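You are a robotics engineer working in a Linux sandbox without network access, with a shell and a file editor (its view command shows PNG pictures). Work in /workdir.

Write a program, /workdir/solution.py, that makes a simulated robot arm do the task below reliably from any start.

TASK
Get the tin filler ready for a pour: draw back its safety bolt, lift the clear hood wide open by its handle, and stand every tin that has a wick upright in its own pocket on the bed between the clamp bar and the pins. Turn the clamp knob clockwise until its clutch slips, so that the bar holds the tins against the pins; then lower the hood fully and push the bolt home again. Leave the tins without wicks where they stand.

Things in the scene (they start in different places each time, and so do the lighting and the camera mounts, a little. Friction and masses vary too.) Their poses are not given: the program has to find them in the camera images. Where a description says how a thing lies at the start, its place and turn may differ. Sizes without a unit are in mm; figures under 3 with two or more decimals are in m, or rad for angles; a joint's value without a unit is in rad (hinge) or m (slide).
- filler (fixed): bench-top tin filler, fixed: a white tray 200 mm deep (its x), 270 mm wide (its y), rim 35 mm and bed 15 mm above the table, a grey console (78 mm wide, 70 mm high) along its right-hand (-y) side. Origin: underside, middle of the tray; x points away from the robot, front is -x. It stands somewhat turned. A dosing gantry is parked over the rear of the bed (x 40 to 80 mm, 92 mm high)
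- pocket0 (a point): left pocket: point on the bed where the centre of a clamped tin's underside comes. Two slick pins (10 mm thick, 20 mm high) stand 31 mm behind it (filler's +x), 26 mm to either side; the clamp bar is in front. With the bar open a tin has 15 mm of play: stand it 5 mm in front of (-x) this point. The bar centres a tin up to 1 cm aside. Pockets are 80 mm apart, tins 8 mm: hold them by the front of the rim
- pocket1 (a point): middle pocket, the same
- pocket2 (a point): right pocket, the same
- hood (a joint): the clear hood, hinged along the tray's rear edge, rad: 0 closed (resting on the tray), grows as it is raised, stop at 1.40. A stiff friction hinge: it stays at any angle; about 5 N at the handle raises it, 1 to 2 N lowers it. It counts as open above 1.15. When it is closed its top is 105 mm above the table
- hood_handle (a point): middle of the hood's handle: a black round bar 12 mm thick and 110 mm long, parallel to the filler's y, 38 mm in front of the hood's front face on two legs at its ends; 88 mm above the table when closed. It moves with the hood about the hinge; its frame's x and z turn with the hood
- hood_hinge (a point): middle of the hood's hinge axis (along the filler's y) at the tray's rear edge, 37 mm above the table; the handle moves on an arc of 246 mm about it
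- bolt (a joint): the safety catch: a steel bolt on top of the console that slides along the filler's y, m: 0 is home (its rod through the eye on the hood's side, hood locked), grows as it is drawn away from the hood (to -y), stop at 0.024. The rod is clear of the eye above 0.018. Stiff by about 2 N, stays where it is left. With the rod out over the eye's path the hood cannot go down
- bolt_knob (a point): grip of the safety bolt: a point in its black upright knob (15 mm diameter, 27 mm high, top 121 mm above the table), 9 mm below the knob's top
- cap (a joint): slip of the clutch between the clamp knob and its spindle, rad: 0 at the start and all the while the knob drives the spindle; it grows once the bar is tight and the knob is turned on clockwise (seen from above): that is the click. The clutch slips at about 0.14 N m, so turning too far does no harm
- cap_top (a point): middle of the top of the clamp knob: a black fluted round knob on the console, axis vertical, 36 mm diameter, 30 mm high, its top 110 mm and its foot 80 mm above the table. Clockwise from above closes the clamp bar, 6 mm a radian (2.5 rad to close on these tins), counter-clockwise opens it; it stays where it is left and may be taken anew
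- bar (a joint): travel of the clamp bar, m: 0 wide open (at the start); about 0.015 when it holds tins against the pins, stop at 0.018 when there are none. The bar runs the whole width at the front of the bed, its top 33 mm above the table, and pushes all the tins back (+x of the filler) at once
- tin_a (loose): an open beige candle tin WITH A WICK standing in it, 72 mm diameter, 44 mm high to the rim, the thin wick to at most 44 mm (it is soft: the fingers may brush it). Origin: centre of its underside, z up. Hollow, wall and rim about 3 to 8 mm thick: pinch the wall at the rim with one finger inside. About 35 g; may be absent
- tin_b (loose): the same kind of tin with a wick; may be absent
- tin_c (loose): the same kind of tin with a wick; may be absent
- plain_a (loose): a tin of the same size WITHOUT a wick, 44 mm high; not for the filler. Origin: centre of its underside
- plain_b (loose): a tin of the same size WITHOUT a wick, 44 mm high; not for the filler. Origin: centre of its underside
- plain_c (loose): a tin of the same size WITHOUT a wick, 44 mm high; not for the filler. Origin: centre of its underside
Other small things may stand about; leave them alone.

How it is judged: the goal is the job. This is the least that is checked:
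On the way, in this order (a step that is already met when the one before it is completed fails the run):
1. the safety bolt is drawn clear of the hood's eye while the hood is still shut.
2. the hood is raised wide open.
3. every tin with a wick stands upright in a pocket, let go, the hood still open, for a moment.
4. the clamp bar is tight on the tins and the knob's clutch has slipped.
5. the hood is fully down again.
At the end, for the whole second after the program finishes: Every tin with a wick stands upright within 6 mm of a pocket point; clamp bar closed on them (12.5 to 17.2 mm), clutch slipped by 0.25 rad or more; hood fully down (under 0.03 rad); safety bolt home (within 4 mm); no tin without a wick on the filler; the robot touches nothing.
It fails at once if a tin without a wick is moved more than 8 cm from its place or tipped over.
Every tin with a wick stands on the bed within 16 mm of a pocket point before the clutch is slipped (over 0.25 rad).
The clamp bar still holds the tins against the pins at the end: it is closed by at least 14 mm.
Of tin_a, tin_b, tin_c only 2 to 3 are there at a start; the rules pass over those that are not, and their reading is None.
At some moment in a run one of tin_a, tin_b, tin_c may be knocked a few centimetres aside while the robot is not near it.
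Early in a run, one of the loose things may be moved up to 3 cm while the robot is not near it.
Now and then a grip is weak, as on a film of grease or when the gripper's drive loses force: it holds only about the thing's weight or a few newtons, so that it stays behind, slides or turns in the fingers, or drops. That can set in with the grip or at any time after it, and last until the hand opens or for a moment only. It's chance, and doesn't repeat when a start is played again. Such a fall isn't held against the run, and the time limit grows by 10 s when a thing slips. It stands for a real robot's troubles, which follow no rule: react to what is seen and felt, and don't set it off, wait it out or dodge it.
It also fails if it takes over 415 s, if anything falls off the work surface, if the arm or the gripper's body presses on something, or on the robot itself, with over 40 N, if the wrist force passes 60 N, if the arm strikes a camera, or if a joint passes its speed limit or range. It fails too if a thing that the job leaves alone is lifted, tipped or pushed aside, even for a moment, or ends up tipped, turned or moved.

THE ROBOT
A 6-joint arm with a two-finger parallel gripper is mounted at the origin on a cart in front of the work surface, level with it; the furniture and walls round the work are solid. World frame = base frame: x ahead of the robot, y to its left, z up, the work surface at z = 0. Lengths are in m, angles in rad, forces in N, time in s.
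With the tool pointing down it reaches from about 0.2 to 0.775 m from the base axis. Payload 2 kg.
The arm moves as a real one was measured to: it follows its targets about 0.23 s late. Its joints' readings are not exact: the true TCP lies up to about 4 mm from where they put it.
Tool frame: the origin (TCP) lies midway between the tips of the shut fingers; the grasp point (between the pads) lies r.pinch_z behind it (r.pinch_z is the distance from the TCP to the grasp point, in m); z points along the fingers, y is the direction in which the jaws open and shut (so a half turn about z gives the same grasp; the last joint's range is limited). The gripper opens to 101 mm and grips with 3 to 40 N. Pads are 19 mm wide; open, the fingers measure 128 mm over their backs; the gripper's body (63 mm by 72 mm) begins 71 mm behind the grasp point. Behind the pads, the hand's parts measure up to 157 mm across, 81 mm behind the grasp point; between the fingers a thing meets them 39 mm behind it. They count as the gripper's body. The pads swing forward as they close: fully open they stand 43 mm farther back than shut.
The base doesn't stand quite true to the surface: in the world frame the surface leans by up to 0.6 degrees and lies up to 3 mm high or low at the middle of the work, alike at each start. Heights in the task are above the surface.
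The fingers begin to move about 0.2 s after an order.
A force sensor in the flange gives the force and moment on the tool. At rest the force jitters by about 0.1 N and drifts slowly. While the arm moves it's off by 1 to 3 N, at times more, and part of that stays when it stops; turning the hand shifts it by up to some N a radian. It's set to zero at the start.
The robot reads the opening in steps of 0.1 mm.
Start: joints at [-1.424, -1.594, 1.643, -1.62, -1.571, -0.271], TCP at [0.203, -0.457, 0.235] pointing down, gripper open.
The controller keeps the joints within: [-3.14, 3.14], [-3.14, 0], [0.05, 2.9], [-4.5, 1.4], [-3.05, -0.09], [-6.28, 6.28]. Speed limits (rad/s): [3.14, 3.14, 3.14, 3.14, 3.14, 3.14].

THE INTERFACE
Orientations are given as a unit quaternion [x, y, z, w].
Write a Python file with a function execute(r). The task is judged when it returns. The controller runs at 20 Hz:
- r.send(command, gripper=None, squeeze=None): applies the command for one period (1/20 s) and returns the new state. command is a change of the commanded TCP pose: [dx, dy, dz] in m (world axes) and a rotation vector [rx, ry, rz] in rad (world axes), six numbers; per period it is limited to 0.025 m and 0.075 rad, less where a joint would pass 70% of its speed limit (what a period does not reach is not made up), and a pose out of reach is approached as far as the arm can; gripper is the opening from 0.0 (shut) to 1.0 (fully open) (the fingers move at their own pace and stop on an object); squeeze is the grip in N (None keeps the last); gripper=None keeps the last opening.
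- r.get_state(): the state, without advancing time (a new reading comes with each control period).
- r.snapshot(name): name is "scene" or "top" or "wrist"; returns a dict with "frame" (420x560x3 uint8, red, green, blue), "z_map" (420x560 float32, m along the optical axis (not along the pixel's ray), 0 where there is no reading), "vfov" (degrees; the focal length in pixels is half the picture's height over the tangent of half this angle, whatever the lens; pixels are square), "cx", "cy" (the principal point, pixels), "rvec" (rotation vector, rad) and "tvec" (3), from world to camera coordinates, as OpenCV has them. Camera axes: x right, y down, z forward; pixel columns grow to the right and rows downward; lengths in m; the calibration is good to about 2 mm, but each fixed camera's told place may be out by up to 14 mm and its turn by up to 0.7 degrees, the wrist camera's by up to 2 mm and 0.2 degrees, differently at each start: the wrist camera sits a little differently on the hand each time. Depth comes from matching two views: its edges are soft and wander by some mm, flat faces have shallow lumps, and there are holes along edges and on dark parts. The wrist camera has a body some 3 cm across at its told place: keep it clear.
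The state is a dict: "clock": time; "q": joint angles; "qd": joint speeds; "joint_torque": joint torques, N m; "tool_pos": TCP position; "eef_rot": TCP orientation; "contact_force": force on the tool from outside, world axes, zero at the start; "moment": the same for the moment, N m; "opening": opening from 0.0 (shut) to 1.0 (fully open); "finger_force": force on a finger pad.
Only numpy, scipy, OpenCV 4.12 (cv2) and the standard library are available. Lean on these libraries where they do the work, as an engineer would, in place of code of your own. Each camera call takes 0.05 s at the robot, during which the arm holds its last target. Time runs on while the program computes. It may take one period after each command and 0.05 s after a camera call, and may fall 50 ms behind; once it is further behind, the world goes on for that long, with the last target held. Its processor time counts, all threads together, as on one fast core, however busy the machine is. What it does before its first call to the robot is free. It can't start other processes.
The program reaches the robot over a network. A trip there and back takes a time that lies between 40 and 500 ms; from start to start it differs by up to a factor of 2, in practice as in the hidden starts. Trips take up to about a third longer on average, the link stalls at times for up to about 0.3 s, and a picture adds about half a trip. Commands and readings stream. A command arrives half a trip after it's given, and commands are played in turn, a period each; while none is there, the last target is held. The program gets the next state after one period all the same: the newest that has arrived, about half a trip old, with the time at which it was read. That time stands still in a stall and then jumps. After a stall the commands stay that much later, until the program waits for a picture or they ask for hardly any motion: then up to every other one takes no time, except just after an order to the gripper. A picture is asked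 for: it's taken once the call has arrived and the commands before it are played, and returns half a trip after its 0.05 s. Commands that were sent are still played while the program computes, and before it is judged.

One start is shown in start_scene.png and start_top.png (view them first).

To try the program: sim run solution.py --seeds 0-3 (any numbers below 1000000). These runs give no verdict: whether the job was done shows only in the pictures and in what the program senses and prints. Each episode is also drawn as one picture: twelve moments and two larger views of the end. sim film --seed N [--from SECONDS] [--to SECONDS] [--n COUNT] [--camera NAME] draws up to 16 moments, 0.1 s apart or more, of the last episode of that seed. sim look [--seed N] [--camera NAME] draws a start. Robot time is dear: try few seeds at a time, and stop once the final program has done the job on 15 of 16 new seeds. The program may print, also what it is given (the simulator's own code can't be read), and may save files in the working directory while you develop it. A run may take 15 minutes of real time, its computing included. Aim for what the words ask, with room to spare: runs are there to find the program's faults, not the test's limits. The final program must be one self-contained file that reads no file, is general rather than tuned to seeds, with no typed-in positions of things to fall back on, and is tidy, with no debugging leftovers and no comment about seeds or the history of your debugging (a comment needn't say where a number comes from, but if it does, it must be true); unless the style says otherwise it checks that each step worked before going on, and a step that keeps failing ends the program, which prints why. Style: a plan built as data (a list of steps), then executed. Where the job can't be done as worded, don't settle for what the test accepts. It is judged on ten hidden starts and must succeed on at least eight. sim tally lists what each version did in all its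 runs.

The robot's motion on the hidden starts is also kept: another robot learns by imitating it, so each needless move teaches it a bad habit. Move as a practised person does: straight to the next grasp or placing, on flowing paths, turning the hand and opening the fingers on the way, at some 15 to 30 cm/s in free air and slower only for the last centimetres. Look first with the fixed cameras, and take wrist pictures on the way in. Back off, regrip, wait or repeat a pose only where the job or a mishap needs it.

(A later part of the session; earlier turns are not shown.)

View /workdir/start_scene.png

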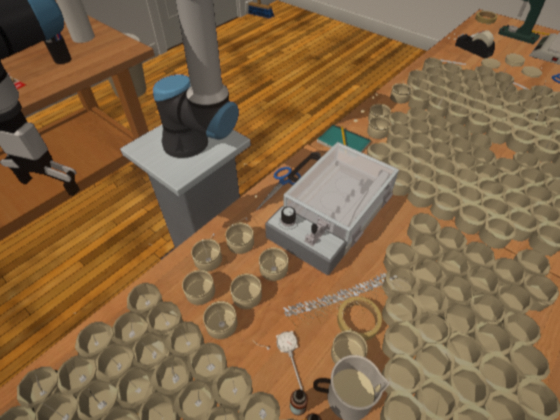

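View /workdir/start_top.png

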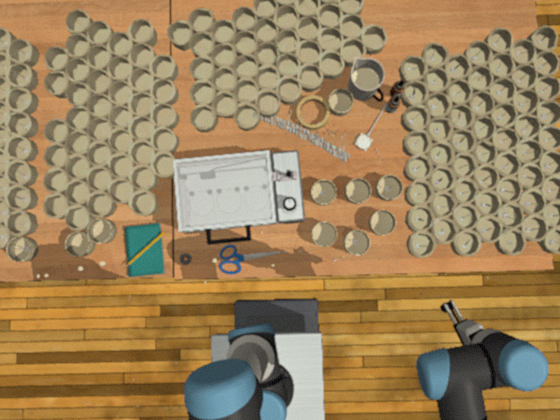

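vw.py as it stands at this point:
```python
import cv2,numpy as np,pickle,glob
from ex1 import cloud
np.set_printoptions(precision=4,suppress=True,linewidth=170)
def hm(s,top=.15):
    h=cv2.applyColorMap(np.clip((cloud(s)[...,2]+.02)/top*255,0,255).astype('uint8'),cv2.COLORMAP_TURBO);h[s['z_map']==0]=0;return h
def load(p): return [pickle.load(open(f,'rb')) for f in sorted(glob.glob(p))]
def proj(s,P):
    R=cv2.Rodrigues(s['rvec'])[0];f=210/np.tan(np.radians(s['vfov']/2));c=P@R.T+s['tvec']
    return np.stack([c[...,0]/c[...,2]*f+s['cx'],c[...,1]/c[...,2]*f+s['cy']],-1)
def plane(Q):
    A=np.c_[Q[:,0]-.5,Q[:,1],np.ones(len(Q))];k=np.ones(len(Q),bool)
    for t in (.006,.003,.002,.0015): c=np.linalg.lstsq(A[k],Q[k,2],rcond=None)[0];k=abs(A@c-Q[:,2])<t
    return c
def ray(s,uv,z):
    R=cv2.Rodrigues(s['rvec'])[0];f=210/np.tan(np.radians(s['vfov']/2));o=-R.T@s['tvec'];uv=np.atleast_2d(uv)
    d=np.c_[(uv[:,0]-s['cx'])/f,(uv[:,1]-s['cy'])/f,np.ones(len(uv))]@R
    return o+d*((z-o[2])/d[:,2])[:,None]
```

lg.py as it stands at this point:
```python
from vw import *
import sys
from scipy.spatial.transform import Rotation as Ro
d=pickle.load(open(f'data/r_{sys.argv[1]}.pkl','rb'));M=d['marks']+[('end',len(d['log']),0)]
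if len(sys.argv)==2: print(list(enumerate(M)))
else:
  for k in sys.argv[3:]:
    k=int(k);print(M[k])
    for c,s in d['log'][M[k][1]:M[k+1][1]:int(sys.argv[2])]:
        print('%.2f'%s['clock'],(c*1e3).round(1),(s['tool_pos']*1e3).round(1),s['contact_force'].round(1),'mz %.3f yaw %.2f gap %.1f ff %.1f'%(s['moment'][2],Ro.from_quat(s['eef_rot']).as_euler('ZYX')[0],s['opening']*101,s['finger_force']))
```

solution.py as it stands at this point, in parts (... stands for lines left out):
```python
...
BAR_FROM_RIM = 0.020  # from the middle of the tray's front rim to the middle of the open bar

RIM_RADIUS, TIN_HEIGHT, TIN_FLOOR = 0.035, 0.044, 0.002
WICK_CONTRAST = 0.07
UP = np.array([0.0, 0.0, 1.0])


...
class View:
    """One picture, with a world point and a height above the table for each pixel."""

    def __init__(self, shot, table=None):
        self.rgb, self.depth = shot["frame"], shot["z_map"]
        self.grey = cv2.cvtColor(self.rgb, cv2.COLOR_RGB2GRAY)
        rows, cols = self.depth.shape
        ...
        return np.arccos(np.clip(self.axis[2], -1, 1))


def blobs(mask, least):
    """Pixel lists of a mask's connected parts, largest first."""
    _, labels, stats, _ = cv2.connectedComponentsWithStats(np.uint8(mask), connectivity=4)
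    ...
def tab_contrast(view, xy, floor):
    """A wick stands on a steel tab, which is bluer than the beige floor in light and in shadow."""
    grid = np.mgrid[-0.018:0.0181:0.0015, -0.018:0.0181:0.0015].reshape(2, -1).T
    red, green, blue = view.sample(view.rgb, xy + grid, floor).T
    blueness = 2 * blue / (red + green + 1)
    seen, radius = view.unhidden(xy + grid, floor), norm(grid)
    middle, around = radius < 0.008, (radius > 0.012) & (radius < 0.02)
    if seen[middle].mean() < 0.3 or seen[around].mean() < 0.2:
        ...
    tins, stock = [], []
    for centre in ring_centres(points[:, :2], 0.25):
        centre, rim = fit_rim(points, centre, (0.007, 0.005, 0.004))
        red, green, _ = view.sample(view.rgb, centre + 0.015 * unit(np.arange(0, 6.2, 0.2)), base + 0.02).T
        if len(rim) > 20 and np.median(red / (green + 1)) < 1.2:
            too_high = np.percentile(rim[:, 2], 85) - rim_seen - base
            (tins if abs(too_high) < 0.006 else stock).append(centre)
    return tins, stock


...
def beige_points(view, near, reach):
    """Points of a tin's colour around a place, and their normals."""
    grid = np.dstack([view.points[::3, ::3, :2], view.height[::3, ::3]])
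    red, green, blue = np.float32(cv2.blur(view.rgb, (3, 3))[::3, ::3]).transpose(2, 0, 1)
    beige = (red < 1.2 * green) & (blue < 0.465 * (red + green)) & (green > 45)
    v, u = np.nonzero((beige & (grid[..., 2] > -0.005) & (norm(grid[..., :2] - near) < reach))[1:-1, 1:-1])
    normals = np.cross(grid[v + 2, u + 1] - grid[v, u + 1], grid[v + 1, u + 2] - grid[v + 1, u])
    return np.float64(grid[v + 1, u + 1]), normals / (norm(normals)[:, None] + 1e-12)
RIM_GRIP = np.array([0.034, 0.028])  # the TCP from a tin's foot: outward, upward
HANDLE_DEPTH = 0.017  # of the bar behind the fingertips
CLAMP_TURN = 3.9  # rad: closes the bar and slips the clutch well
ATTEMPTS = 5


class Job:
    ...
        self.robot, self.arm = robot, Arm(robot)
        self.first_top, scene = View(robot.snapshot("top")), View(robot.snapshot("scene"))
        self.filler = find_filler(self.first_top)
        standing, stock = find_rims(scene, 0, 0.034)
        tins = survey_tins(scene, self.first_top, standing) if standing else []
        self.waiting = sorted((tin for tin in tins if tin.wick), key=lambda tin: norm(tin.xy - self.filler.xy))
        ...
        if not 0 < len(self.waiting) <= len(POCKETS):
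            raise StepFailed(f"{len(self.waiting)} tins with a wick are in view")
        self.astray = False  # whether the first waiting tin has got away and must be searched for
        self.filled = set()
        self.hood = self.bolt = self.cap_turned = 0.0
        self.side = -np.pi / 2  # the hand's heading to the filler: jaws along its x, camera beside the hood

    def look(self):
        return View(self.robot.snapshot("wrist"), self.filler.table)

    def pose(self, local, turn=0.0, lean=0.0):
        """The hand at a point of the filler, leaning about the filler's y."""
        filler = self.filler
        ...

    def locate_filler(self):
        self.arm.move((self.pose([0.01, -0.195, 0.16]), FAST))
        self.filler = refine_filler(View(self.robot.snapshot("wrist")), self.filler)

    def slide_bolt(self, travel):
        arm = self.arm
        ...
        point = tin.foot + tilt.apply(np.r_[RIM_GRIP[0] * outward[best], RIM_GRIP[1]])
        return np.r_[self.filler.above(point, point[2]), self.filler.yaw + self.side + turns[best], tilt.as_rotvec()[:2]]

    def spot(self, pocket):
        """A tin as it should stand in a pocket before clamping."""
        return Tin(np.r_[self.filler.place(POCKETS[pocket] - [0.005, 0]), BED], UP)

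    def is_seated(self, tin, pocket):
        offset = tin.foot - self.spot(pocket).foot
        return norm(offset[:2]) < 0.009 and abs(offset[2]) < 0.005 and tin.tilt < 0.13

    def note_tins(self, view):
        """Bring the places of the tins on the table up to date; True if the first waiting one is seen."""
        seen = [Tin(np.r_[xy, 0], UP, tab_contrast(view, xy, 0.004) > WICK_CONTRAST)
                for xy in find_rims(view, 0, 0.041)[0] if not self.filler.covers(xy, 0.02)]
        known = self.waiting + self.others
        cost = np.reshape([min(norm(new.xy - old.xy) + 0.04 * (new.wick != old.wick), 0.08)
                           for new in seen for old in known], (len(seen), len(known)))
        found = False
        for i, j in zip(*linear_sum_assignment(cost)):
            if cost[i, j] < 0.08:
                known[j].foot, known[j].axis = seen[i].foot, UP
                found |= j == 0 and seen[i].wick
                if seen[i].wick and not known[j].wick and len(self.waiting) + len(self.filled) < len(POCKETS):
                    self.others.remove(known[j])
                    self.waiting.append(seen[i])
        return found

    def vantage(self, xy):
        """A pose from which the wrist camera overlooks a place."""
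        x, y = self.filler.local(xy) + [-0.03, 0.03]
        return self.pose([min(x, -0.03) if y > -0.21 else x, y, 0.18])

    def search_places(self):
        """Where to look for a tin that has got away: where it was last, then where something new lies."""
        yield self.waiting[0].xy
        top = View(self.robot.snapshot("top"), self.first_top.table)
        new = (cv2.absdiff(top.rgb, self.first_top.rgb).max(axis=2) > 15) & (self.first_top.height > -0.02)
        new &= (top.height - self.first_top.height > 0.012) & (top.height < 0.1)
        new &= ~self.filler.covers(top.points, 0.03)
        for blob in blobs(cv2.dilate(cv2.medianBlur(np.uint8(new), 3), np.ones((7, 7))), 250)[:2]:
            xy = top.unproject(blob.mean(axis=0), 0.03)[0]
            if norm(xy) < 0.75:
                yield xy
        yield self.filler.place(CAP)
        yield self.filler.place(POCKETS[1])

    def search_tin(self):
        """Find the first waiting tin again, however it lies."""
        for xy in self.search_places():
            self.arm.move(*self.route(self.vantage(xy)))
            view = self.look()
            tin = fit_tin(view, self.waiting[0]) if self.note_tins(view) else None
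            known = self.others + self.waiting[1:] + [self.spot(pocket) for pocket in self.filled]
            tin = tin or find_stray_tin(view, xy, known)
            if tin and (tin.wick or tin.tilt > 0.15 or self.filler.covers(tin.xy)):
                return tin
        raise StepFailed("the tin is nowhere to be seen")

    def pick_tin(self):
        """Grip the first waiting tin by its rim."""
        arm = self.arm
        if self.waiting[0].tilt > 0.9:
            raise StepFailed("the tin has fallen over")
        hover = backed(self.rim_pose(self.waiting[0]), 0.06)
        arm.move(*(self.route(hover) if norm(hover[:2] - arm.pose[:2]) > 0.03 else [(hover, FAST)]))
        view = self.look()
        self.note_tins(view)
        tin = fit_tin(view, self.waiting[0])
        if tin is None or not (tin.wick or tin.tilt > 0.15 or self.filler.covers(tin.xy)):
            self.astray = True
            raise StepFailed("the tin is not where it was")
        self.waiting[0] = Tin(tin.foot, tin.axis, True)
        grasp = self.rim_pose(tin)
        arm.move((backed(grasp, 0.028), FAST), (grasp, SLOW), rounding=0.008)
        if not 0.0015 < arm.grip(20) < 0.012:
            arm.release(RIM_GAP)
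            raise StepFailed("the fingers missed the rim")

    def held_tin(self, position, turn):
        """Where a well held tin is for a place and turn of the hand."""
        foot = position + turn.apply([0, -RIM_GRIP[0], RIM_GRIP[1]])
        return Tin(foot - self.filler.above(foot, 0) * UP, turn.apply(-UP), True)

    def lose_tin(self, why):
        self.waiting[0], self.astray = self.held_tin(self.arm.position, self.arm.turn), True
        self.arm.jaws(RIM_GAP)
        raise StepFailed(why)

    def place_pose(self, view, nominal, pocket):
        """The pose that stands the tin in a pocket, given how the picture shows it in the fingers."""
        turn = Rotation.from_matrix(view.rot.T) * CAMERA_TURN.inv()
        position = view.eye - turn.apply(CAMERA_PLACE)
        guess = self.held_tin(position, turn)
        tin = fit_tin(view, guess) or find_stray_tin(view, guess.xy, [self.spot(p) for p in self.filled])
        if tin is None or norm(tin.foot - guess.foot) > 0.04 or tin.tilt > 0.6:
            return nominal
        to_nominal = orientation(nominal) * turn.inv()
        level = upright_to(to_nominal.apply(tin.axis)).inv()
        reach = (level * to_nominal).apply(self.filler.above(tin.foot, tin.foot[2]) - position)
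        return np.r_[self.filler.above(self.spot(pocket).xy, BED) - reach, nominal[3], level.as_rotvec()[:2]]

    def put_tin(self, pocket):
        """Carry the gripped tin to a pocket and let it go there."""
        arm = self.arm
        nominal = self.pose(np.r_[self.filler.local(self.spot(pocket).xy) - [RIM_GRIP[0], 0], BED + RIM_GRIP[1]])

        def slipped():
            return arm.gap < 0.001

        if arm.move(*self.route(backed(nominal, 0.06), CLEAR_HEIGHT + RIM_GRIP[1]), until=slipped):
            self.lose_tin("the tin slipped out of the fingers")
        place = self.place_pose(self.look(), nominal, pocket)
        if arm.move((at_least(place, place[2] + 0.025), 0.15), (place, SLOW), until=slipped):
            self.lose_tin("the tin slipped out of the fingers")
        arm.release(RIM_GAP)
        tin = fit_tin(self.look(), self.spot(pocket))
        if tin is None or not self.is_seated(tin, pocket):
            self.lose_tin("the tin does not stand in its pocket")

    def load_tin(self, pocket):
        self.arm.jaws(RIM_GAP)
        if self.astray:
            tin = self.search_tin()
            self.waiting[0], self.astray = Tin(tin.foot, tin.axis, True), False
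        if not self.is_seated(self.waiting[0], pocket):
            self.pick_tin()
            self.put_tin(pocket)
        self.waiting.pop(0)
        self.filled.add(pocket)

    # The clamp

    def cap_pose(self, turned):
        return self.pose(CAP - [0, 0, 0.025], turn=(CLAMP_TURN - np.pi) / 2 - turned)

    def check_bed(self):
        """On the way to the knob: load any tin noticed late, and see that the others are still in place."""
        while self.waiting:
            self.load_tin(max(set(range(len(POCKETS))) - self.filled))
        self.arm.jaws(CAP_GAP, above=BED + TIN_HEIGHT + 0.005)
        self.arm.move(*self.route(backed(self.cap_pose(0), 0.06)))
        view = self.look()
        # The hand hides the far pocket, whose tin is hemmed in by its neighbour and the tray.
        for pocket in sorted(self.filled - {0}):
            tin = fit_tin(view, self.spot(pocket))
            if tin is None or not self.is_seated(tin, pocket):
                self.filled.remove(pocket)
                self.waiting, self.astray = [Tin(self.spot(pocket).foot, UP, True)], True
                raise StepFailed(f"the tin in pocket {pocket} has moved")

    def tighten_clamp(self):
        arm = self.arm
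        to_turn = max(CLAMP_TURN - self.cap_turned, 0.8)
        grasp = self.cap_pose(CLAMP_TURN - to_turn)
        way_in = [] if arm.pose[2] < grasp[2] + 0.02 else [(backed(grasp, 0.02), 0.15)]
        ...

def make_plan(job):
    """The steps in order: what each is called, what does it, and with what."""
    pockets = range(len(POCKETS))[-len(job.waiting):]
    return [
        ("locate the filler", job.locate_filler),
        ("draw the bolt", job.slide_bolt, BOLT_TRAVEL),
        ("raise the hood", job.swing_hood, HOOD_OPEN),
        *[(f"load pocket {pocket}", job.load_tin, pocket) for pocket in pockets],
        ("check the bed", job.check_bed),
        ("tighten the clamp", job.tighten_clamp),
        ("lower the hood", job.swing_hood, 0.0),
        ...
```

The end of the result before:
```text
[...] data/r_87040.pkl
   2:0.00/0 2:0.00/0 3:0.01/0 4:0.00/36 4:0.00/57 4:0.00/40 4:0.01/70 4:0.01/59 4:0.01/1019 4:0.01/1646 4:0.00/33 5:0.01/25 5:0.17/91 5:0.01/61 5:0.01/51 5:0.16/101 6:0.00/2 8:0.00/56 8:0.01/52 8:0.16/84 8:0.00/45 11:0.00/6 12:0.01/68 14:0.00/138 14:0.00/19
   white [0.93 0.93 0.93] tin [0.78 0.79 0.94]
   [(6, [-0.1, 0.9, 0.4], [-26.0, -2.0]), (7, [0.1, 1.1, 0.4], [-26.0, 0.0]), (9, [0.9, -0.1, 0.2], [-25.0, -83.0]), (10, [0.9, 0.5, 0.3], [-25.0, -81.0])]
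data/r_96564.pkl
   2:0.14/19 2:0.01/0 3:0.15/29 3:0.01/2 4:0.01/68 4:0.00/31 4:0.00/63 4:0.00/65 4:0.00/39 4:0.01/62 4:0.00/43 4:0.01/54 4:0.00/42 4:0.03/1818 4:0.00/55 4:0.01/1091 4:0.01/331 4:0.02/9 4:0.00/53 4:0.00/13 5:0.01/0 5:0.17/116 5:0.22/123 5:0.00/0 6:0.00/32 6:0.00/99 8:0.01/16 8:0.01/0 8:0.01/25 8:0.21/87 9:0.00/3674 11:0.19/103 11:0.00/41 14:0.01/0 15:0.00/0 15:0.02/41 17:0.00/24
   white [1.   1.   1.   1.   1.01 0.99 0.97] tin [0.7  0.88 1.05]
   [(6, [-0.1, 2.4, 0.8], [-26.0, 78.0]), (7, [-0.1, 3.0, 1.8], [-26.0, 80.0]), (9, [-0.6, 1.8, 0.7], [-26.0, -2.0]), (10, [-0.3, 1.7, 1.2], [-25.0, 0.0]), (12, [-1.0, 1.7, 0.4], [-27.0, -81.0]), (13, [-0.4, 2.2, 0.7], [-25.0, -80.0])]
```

```bash
cd /workdir; cat > ed.py <<'E'
def cut(s,a,b,new): 
    i=s.index(a);j=s.index(b,i) if b else len(s);return s[:i]+new+s[j:]
def rep(s,a,b):
    assert a in s,a
    return s.replace(a,b)
E
python3 - <<'E'
from ed import *
s=open('p1.py').read()
s=rep(s,"def __init__(self, shot, table=None):\n","def __init__(self, shot, table=None, white=1.0):\n        self.white = white  # the blueness of a neutral surface in this light\n")
s=rep(s,"def blobs(",'''def blueness(rgb):
    rgb = np.float32(rgb)
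    return 2 * rgb[..., 2] / (rgb[..., 0] + rgb[..., 1] + 1)


def blobs(''')
s=rep(s,'''    red, green, blue = view.sample(view.rgb, xy + grid, floor).T
    blueness = 2 * blue / (red + green + 1)
''','''    blue = blueness(view.sample(view.rgb, xy + grid, floor))
''').replace("blueness[","blue[")
s=cut(s,"    red, green, blue = np.float32(cv2.blur","    v, u = np.nonzero",'''    rgb = np.float32(cv2.blur(view.rgb, (3, 3))[::3, ::3])
    beige = (rgb[..., 0] < 1.2 * rgb[..., 1]) & (rgb[..., 1] > 45)
    beige &= (blueness(rgb) < 0.93 * view.white) & (view.depth[::3, ::3] > HAND_DEPTH)
''')
s=rep(s,"WICK_CONTRAST = 0.07\n","WICK_CONTRAST = 0.075\nHAND_DEPTH = 0.163  # the hand's grey parts are nearer to the wrist camera than this\n")
s=cut(s,"        red, green, _ = view.sample(view.rgb, centre + 0.015","    return tins, stock",'''        inside = centre + 0.015 * unit(np.arange(0, 6.2, 0.2))
        red, green, _ = view.sample(view.rgb, inside, base + 0.025).T
        hollow = view.unhidden(inside, base + 0.025) & (red < 1.2 * green)
        if len(rim) > 20 and hollow.mean() > 0.4 and np.mean(red > 1.25 * green) < 0.2:
            too_high = np.percentile(rim[:, 2], 85) - rim_seen - base
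            (tins if abs(too_high) < 0.0055 else stock).append(centre)
''')
open('p1.py','w').write(s)

s=open('p3.py').read()
s=rep(s,'self.filler.table)\n\n    def pose','self.filler.table, self.white)\n\n    def pose')
s=rep(s,'''        self.filler = refine_filler(View(self.robot.snapshot("wrist")), self.filler)
''','''        view = View(self.robot.snapshot("wrist"))
        self.filler = refine_filler(view, self.filler)
        self.white = min(np.percentile(blueness(view.rgb[abs(view.height - CONSOLE_TOP) < 0.002]), 25), 1)
''')
s=rep(s,"        self.filled = set()\n","        self.filled = set()\n        self.white = 1.0\n")
s=cut(s,'    def spot(','    # The clamp','''    def spot(self, pocket):
        """A tin as it should stand in a pocket before clamping: short of the pins, clear of the tray's sides."""
        return Tin(np.r_[self.filler.place(POCKETS[pocket] * [1, 0.985] - [0.005, 0]), BED], UP, True)

    def note_tins(self, view, rim_seen, error):
        """Bring the tins on the table up to date from a picture that is good to within an error.

        Returns whether the first waiting tin is among them.
        """
        seen = [Tin(np.r_[xy, 0], UP, tab_contrast(view, xy, 0.004) > WICK_CONTRAST)
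                for xy in find_rims(view, 0, rim_seen)[0] if not self.filler.covers(xy, 0.015)]
        pairs = match([tin for tin in seen if tin.wick], self.waiting, 0.4 if self.astray else 0.15)
        pairs += match([tin for tin in seen if not tin.wick], self.others, 0.05)
        for new, old in pairs:
            if norm(new.foot - old.foot) > error or old.foot[2] > 0.005:
                old.foot, old.axis = new.foot, UP
        return any(old is self.waiting[0] for _, old in pairs)

    def vantage(self, xy):
        """A pose from which the wrist camera overlooks a place."""
        x, y = self.filler.local(xy) + [-0.03, 0.05]
        return self.pose([min(x, -0.03) if y > -0.21 else x, y, 0.19])

    def search_places(self):
        """Where to look for a tin that has got away: where it was last, on the filler, where something new lies."""
        last = self.waiting[0].xy
        yield last
        on_filler = self.filler.place([[-0.04, -0.17], [-0.03, -0.06], [-0.03, 0.07]])
        yield from sorted((xy for xy in on_filler if 0.05 < norm(xy - last) < 0.25), key=lambda xy: norm(xy - last))
        top = View(self.robot.snapshot("top"), self.first_top.table)
        new = (cv2.absdiff(top.rgb, self.first_top.rgb).max(axis=2) > 15) & (self.first_top.height > -0.02)
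        new &= (top.height - self.first_top.height > 0.012) & (top.height < 0.1)
        new &= ~self.filler.covers(top.points, 0.03)
        for blob in blobs(cv2.dilate(cv2.medianBlur(np.uint8(new), 3), np.ones((7, 7))), 250)[:2]:
            xy = top.unproject(blob.mean(axis=0), 0.03)[0]
            if norm(xy) < 0.75:
                yield xy

    def is_ours(self, tin):
        """A tin is known by its wick, or by being where no other tin would be."""
        return tin is not None and (tin.wick or tin.tilt > 0.2 or self.filler.covers(tin.xy))

    def search_tin(self):
        """Find the first waiting tin again, however it lies."""
        for xy in self.search_places():
            self.arm.move(*self.route(self.vantage(xy), 0.19))
            view = self.look()
            tin = fit_tin(view, self.waiting[0]) if self.note_tins(view, *WRIST_SIGHT) else None
            known = self.others + self.waiting[1:] + [self.spot(pocket) for pocket in self.filled]
            tin = tin or find_stray_tin(view, xy, known)
            if self.is_ours(tin):
                return tin
        raise StepFailed("the tin is nowhere to be seen")

    def pick_tin(self):
        """Grip the first waiting tin by its rim."""
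        arm = self.arm
        if self.waiting[0].tilt > 0.9:
            raise StepFailed("the tin has fallen over")
        hover = backed(self.rim_pose(self.waiting[0]), 0.06)
        arm.move(*(self.route(hover) if norm(hover[:2] - arm.pose[:2]) > 0.03 else [(hover, FAST)]))
        view = self.look()
        if not self.filler.covers(self.waiting[0].xy):
            self.note_tins(view, *WRIST_SIGHT)
        tin = fit_tin(view, self.waiting[0])
        if not self.is_ours(tin):
            self.astray = True
            raise StepFailed("the tin is not where it was")
        self.waiting[0] = tin
        grasp = self.rim_pose(tin)
        correction = norm(grasp[:2] - hover[:2])
        arm.move((backed(grasp, min(0.026 + correction / 2, 0.06)), FAST), (grasp, SLOW), rounding=0.008)
        if not 0.0015 < arm.grip(20) < 0.012:
            arm.release(RIM_GAP)
            raise StepFailed("the fingers missed the rim")

    def held_tin(self, position, turn):
        """Where a well held tin is for a place and turn of the hand."""
        foot = position + turn.apply([0, -RIM_GRIP[0], RIM_GRIP[1]])
        return Tin(foot - self.filler.above(foot, 0) * UP, turn.apply(-UP), True)

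    def lose_tin(self, why):
        self.waiting[0], self.astray = self.held_tin(self.arm.position, self.arm.turn), True
        self.arm.jaws(RIM_GAP)
        raise StepFailed(why)

    def carry(self, *legs):
        if self.arm.move(*legs, until=lambda: self.arm.gap < 0.001):
            self.lose_tin("the tin slipped out of the fingers")

    def bring_over(self, spot):
        """Carry the tin over a spot. Returns a picture and the pose that stands it there as it now hangs."""
        nominal = self.pose(np.r_[self.filler.local(spot.xy) - [RIM_GRIP[0], 0], spot.foot[2] + RIM_GRIP[1]])
        if not self.filler.covers(spot.xy):
            nominal = self.rim_pose(spot)
        self.carry(*self.route(backed(nominal, 0.06), CLEAR_HEIGHT + RIM_GRIP[1]))
        view = self.look()
        turn = Rotation.from_matrix(view.rot.T) * CAMERA_TURN.inv()
        position = view.eye - turn.apply(CAMERA_PLACE)
        guess = self.held_tin(position, turn)
        tin = fit_tin(view, guess) or find_stray_tin(view, guess.xy, [self.spot(p) for p in self.filled])
        if tin is None or norm(tin.foot - guess.foot) > 0.04 or tin.tilt > 0.6:
            return view, nominal
        to_nominal = orientation(nominal) * turn.inv()
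        level = upright_to(to_nominal.apply(tin.axis)).inv()
        reach = (level * to_nominal).apply(self.filler.above(tin.foot, tin.foot[2]) - position)
        place = self.filler.above(spot.xy, spot.foot[2] - 0.0005) - reach
        return view, np.r_[place, nominal[3], level.as_rotvec()[:2]]

    def set_down(self, place, spot):
        self.carry((at_least(place, place[2] + 0.03), 0.15), (place, SLOW))
        self.arm.release(RIM_GAP)
        if not stands_at(fit_tin(self.look(), spot), spot):
            self.lose_tin("the tin does not stand where it was put")

    def unseat(self, pocket):
        """A loaded tin has been knocked: it is the next to be loaded."""
        self.filled.remove(pocket)
        self.waiting.insert(0, self.spot(pocket))
        self.astray = True
        raise StepFailed(f"the tin in pocket {pocket} has moved")

    def fill_pocket(self, pocket):
        self.arm.jaws(RIM_GAP)
        on_table = self.note_tins(View(self.robot.snapshot("scene"), self.scene_table), *SCENE_SIGHT)
        if self.astray and not on_table:
            self.waiting[0] = self.search_tin()
        self.astray = False
        spot = self.spot(pocket)
        if not stands_at(self.waiting[0], spot):
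            self.pick_tin()
            if abs(self.waiting[0].foot[2]) < 0.004 and self.filler.local(self.waiting[0].xy)[1] < BODY_LOW[1]:
                self.vacant = Tin(self.waiting[0].foot, UP)
            view, place = self.bring_over(spot)
            if pocket + 1 in self.filled:
                neighbour = fit_tin(view, self.spot(pocket + 1))
                if neighbour is None or norm(neighbour.xy - spot.xy) < 0.074:
                    self.set_down(self.bring_over(self.vacant)[1], self.vacant)
                    self.waiting[0] = Tin(self.vacant.foot, UP, True)
                    self.unseat(pocket + 1)
            self.set_down(place, spot)
        self.waiting.pop(0)
        self.filled.add(pocket)

    def load_up_to(self, last):
        """Load a pocket. They fill from the console's side, where the camera sees the neighbour."""
        for pocket in reversed(range(last, len(POCKETS))):
            if pocket not in self.filled:
                self.fill_pocket(pocket)

''')
s=cut(s,'    def check_bed','    def tighten','''    def check_bed(self, last):
        """On the way to the knob, see that the tins loaded before the last are still in place."""
        self.load_up_to(last)
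        self.arm.jaws(CAP_GAP, above=BED + TIN_HEIGHT + 0.005)
        self.arm.move(*self.route(backed(self.cap_pose(0), 0.06)))
        view = self.look()
        for pocket in self.filled - {last}:
            if not stands_at(fit_tin(view, self.spot(pocket)), self.spot(pocket)):
                self.unseat(pocket)

''')
s=rep(s,"find_rims(scene, 0, 0.034)","find_rims(scene, 0, SCENE_SIGHT[0])")
s=rep(s,"        self.white = 1.0\n","        self.vacant = Tin(self.waiting[0].foot, UP)  # where on the table a tin can be put back\n        self.scene_table, self.white = scene.table, 1.0\n")
s=rep(s,"ATTEMPTS = 5\n",'''SCENE_SIGHT, WRIST_SIGHT = (0.034, 0.025), (0.041, 0.0)  # how high a rim looks; error of a place
ATTEMPTS = 5


def match(seen, known, gate):
    """Pairs of a seen and a known tin, no farther apart than a gate."""
    cost = np.reshape([min(norm(a.xy - b.xy), gate) for a in seen for b in known], (len(seen), len(known)))
    return [(seen[i], known[j]) for i, j in zip(*linear_sum_assignment(np.sqrt(cost))) if cost[i, j] < gate]


def stands_at(tin, spot):
    if tin is None:
        return False
    return norm(tin.xy - spot.xy) < 0.009 and abs(tin.foot[2] - spot.foot[2]) < 0.005 and tin.tilt < 0.13
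''')
s=rep(s,"pockets = range(len(POCKETS))[-len(job.waiting):]","pockets = range(len(POCKETS))[::-1][:len(job.waiting)]")
s=rep(s,"job.load_tin, pocket","job.load_up_to, pocket");s=rep(s,"job.check_bed)","job.check_bed, pockets[-1])")
open('p3.py','w').write(s)
E
cat p1.py p2.py p3.py > solution.py; cat > t5.py <<'E'
from vw import *
from solution import *
ims=[]
for fn in sorted(glob.glob('data/r_*')):
    d=pickle.load(open(fn,'rb'));S=d['shots'];w=View(S[2]);f=refine_filler(w,find_filler(View(S[0])))
    K=np.array(find_rims(View(S[1]),0,.034)[0]);o=[];n=0
    print(fn,len(K),np.percentile(blueness(w.rgb[abs(w.height-.07)<.002]),25))
    for i,s in enumerate(S):
        if s['name']!='wrist' or i==4:continue
        for xy in find_rims(View(s,f.table),0,.041)[0]:
            if f.covers(xy,.015): continue
            if norm(K-xy).min()>.03:o.append((i,xy.round(3)))
            else:n+=1
    print('  ',n,o)
    i=[int(t.split()[0]) for t in d.get('txt',[]) if 'bar_' in t]
    if i and len(ims)<4:
      col=[]
      for j in (i[0]-2,i[0]):
        w=View(S[j],f.table)
        if j==i[0]: f.xy+=find_cap(w,f)[0]-f.place(CAP)
        v,u=np.mgrid[:200,:800];px=w.project(f.place(np.c_[-.11+u.ravel()*2e-4,-.125+v.ravel()*2e-4]),.033)[0].reshape(200,800,2)
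        im=cv2.remap(w.rgb[...,::-1].copy(),np.float32(px),None,2);im[::4,195]=im[::4,270]=(0,0,255);col.append(im)
      ims.append(np.vstack(col))
cv2.imwrite('a.png',np.vstack([np.hstack(ims[:2]),np.hstack(ims[2:])]))
E
python3 t5.py; python3 lg.py 34708 4 2 | tail -n +14;  python3 lg.py 1414 3 7 | tail -n 22
```

View /workdir/a.png

```text
data/r_1414.pkl 7 1.015674
   14 []
data/r_33055.pkl 8 1.0074441
   23 [(6, array([0.685, 0.339]))]
data/r_33323.pkl 7 0.94683546
   17 [(9, array([ 0.452, -0.281])), (10, array([ 0.452, -0.282])), (11, array([ 0.451, -0.282])), (13, array([ 0.451, -0.281]))]
data/r_34708.pkl 6 0.968
   14 []
data/r_40928.pkl 8 0.9905213
   16 []
data/r_45529.pkl 7 1.0
   7 []
data/r_68290.pkl 7 0.9769585
   19 []
data/r_86570.pkl 7 1.0
   12 [(5, array([0.784, 0.039])), (5, array([0.543, 0.465])), (5, array([0.785, 0.162])), (5, array([ 0.821, -0.022])), (5, array([0.821, 0.103])), (5, array([0.51 , 0.526])), (18, array([0.785, 0.038])), (18, array([0.786, 0.163])), (18, array([ 0.823, -0.023]))]
data/r_87040.pkl 7 0.9317507
   11 []
data/r_96564.pkl 7 1.0
   14 [(6, array([0.723, 0.278]))]
9.28 [438.1 127.8  71.6] [430.1 128.1  88.7] [-1.6 -0.1 -0.3] mz 0.020 yaw -1.64 gap 34.0 ff 0.0
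9.53 [438.1 127.8  71.6] [436.4 127.8  74.9] [-1.  -0.4 -0.7] mz -0.003 yaw -1.64 gap 34.0 ff 0.0
9.72 [438.1 127.8  71.6] [437.8 127.8  72.3] [-0.2  0.3 -0.2] mz 0.023 yaw -1.64 gap 32.8 ff 0.0
9.91 [438.1 127.8  71.6] [439.1 127.7  72.9] [13.7  0.2  2.9] mz 0.122 yaw -1.64 gap 11.5 ff 7.1
10.12 [440.  127.6  76.4] [439.3 127.7  73. ] [ 5.9 -0.3  5. ] mz 0.060 yaw -1.64 gap 11.4 ff 9.6
10.31 [442.8 127.4  89.3] [439.3 127.7  73. ] [ 5.  -0.4  4.7] mz 0.045 yaw -1.64 gap 11.4 ff 9.5
10.53 [448.3 127.  108.1] [439.8 127.6  75.9] [ 8.2  1.  -8.3] mz 0.234 yaw -1.64 gap 11.4 ff 8.2
10.73 [457.6 126.4 131.3] [442.2 127.5  86.3] [ 1.2  1.3 -6. ] mz 0.133 yaw -1.64 gap 11.4 ff 8.6
10.93 [469.7 125.6 153.9] [446.9 127.3 102.8] [-10.3   1.2  -3.4] mz 0.051 yaw -1.64 gap 11.4 ff 9.4
11.12 [484.  124.7 175.1] [454.6 126.8 123.3] [-19.    1.3   1.9] mz -0.007 yaw -1.64 gap 11.4 ff 10.4
11.32 [500.6 123.6 194.6] [465.7 126.2 146.1] [-23.8   1.4   7.4] mz -0.019 yaw -1.64 gap 11.5 ff 9.9
11.53 [519.1 122.4 212.2] [479.5 125.4 168.2] [-23.6   2.2   9.2] mz 0.053 yaw -1.64 gap 11.5 ff 9.4
11.72 [539.4 121.1 227.7] [494.9 124.4 188. ] [-19.4   1.3  10.6] mz 0.065 yaw -1.64 gap 11.5 ff 8.8
11.92 [561.3 119.7 240.9] [513.  123.3 206.6] [-13.6   1.4   9.5] mz 0.090 yaw -1.64 gap 11.5 ff 8.2
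12.12 [584.4 118.3 251.7] [533.7 122.  223.6] [-8.9  3.1  8. ] mz 0.072 yaw -1.64 gap 11.5 ff 7.8
12.32 [608.6 116.7 259.9] [555.2 120.6 237.6] [-9.   3.6  6.6] mz 0.040 yaw -1.64 gap 11.5 ff 7.4
12.53 [633.5 115.1 265.5] [579.1 119.1 249.6] [-5.   1.6  3.7] mz 0.019 yaw -1.64 gap 11.5 ff 7.1
12.71 [656.6 113.6 267.8] [600.1 117.7 257.5] [-4.9  3.   2.3] mz -0.020 yaw -1.64 gap 11.5 ff 6.9
12.93 [660.2 113.4 267.9] [628.  115.9 264.7] [-2.3  1.3  0.8] mz -0.063 yaw -1.64 gap 11.5 ff 6.7
13.12 [660.2 113.4 267.9] [648.7 114.5 267.7] [-1.8  3.2  4.3] mz -0.099 yaw -1.64 gap 11.5 ff 7.0
13.33 [660.2 113.4 267.9] [658.  113.9 268.2] [-1.4  2.4  6.2] mz -0.085 yaw -1.64 gap 11.5 ff 7.1
13.53 [660.2 113.4 267.9] [659.8 113.5 267.9] [ 1.1 -0.2 -0.1] mz -0.032 yaw -1.64 gap 21.8 ff 0.0
47.88 [436.  101.3 100.6] [462.8 100.1 159.6] [-7.8 -6.   5.5] mz -0.450 yaw 1.52 gap 11.4 ff 10.3
47.93 [433.8 101.4  92.2] [459.4 100.2 154. ] [-9.9 -6.3  5.5] mz -0.473 yaw 1.52 gap 11.4 ff 10.4
48.19 [432.1 101.4  84.9] [445.1 100.7 125.1] [-16.   -6.8   7.3] mz -0.602 yaw 1.52 gap 11.4 ff 10.2
48.30 [430.7 101.4  78.2] [441.  100.9 114.9] [-14.1  -7.2   4.5] mz -0.645 yaw 1.52 gap 11.4 ff 9.9
48.49 [430.5 101.4  77.3] [437.4 101.  104.5] [-9.4 -6.8  3.5] mz -0.613 yaw 1.52 gap 11.4 ff 9.6
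48.64 [430.5 101.4  77.3] [435.1 101.   96.6] [-9.3 -6.6  2.4] mz -0.621 yaw 1.52 gap 11.4 ff 9.6
48.79 [430.5 101.4  77.3] [433.1 101.1  89. ] [-9.1 -6.6  2.1] mz -0.657 yaw 1.52 gap 11.4 ff 9.6
48.95 [430.5 101.4  77.3] [431.5 101.1  82. ] [-7.  -7.3  1.5] mz -0.599 yaw 1.52 gap 11.4 ff 9.5
49.08 [430.5 101.4  77.3] [430.8 101.1  78.9] [-6.2 -6.3  1.5] mz -0.546 yaw 1.52 gap 11.4 ff 9.3
49.17 [430.4 101.4  76.6] [430.7 101.1  78.2] [-5.1 -6.6  1.6] mz -0.555 yaw 1.52 gap 11.4 ff 9.3
49.41 [430.2 101.4  75.6] [430.6 101.1  77.5] [-5.1 -6.7  1.2] mz -0.547 yaw 1.52 gap 11.4 ff 9.3
49.48 [430.2 101.4  75.5] [430.6 101.1  77.5] [-5.  -6.5  1.2] mz -0.543 yaw 1.52 gap 11.4 ff 9.3
49.69 [430.1 101.4  75.1] [430.5 101.1  76.9] [-5.5 -6.7  1.3] mz -0.556 yaw 1.52 gap 11.4 ff 9.3
49.83 [430.  101.4  74.5] [430.3 101.1  76.2] [-4.6 -6.2  1.1] mz -0.565 yaw 1.52 gap 11.4 ff 9.3
49.97 [429.8 101.4  73.9] [430.3 101.1  75.8] [-5.5 -6.3  2.1] mz -0.579 yaw 1.52 gap 11.4 ff 9.4
50.08 [429.8 101.4  73.8] [430.3 101.1  75.7] [-8.5 -6.4  5.6] mz -0.585 yaw 1.52 gap 11.4 ff 9.8
50.28 [430.3 101.1  75.7] [430.4 101.1  75.4] [-13.9  -6.2  13.2] mz -0.616 yaw 1.52 gap 11.5 ff 9.7
50.45 [430.3 101.1  75.7] [430.5 101.1  75.1] [-13.   -6.1  14.3] mz -0.570 yaw 1.52 gap 11.5 ff 9.3
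50.59 [430.3 101.1  75.7] [430.4 101.1  75.1] [-8.8 -5.6  8.8] mz -0.489 yaw 1.52 gap 11.5 ff 8.6
50.73 [430.3 101.1  75.7] [430.3 101.1  75.4] [ 1.9 -5.3 -3.6] mz -0.297 yaw 1.53 gap 11.5 ff 7.0
50.88 [430.3 101.1  75.7] [430.3 101.1  75.5] [ 5.4 -4.8 -7.6] mz -0.224 yaw 1.53 gap 11.5 ff 6.8
51.02 [430.3 101.1  75.7] [430.3 101.1  75.6] [-2.4 -4.7 -0.7] mz -0.220 yaw 1.53 gap 16.5 ff 0.0
```

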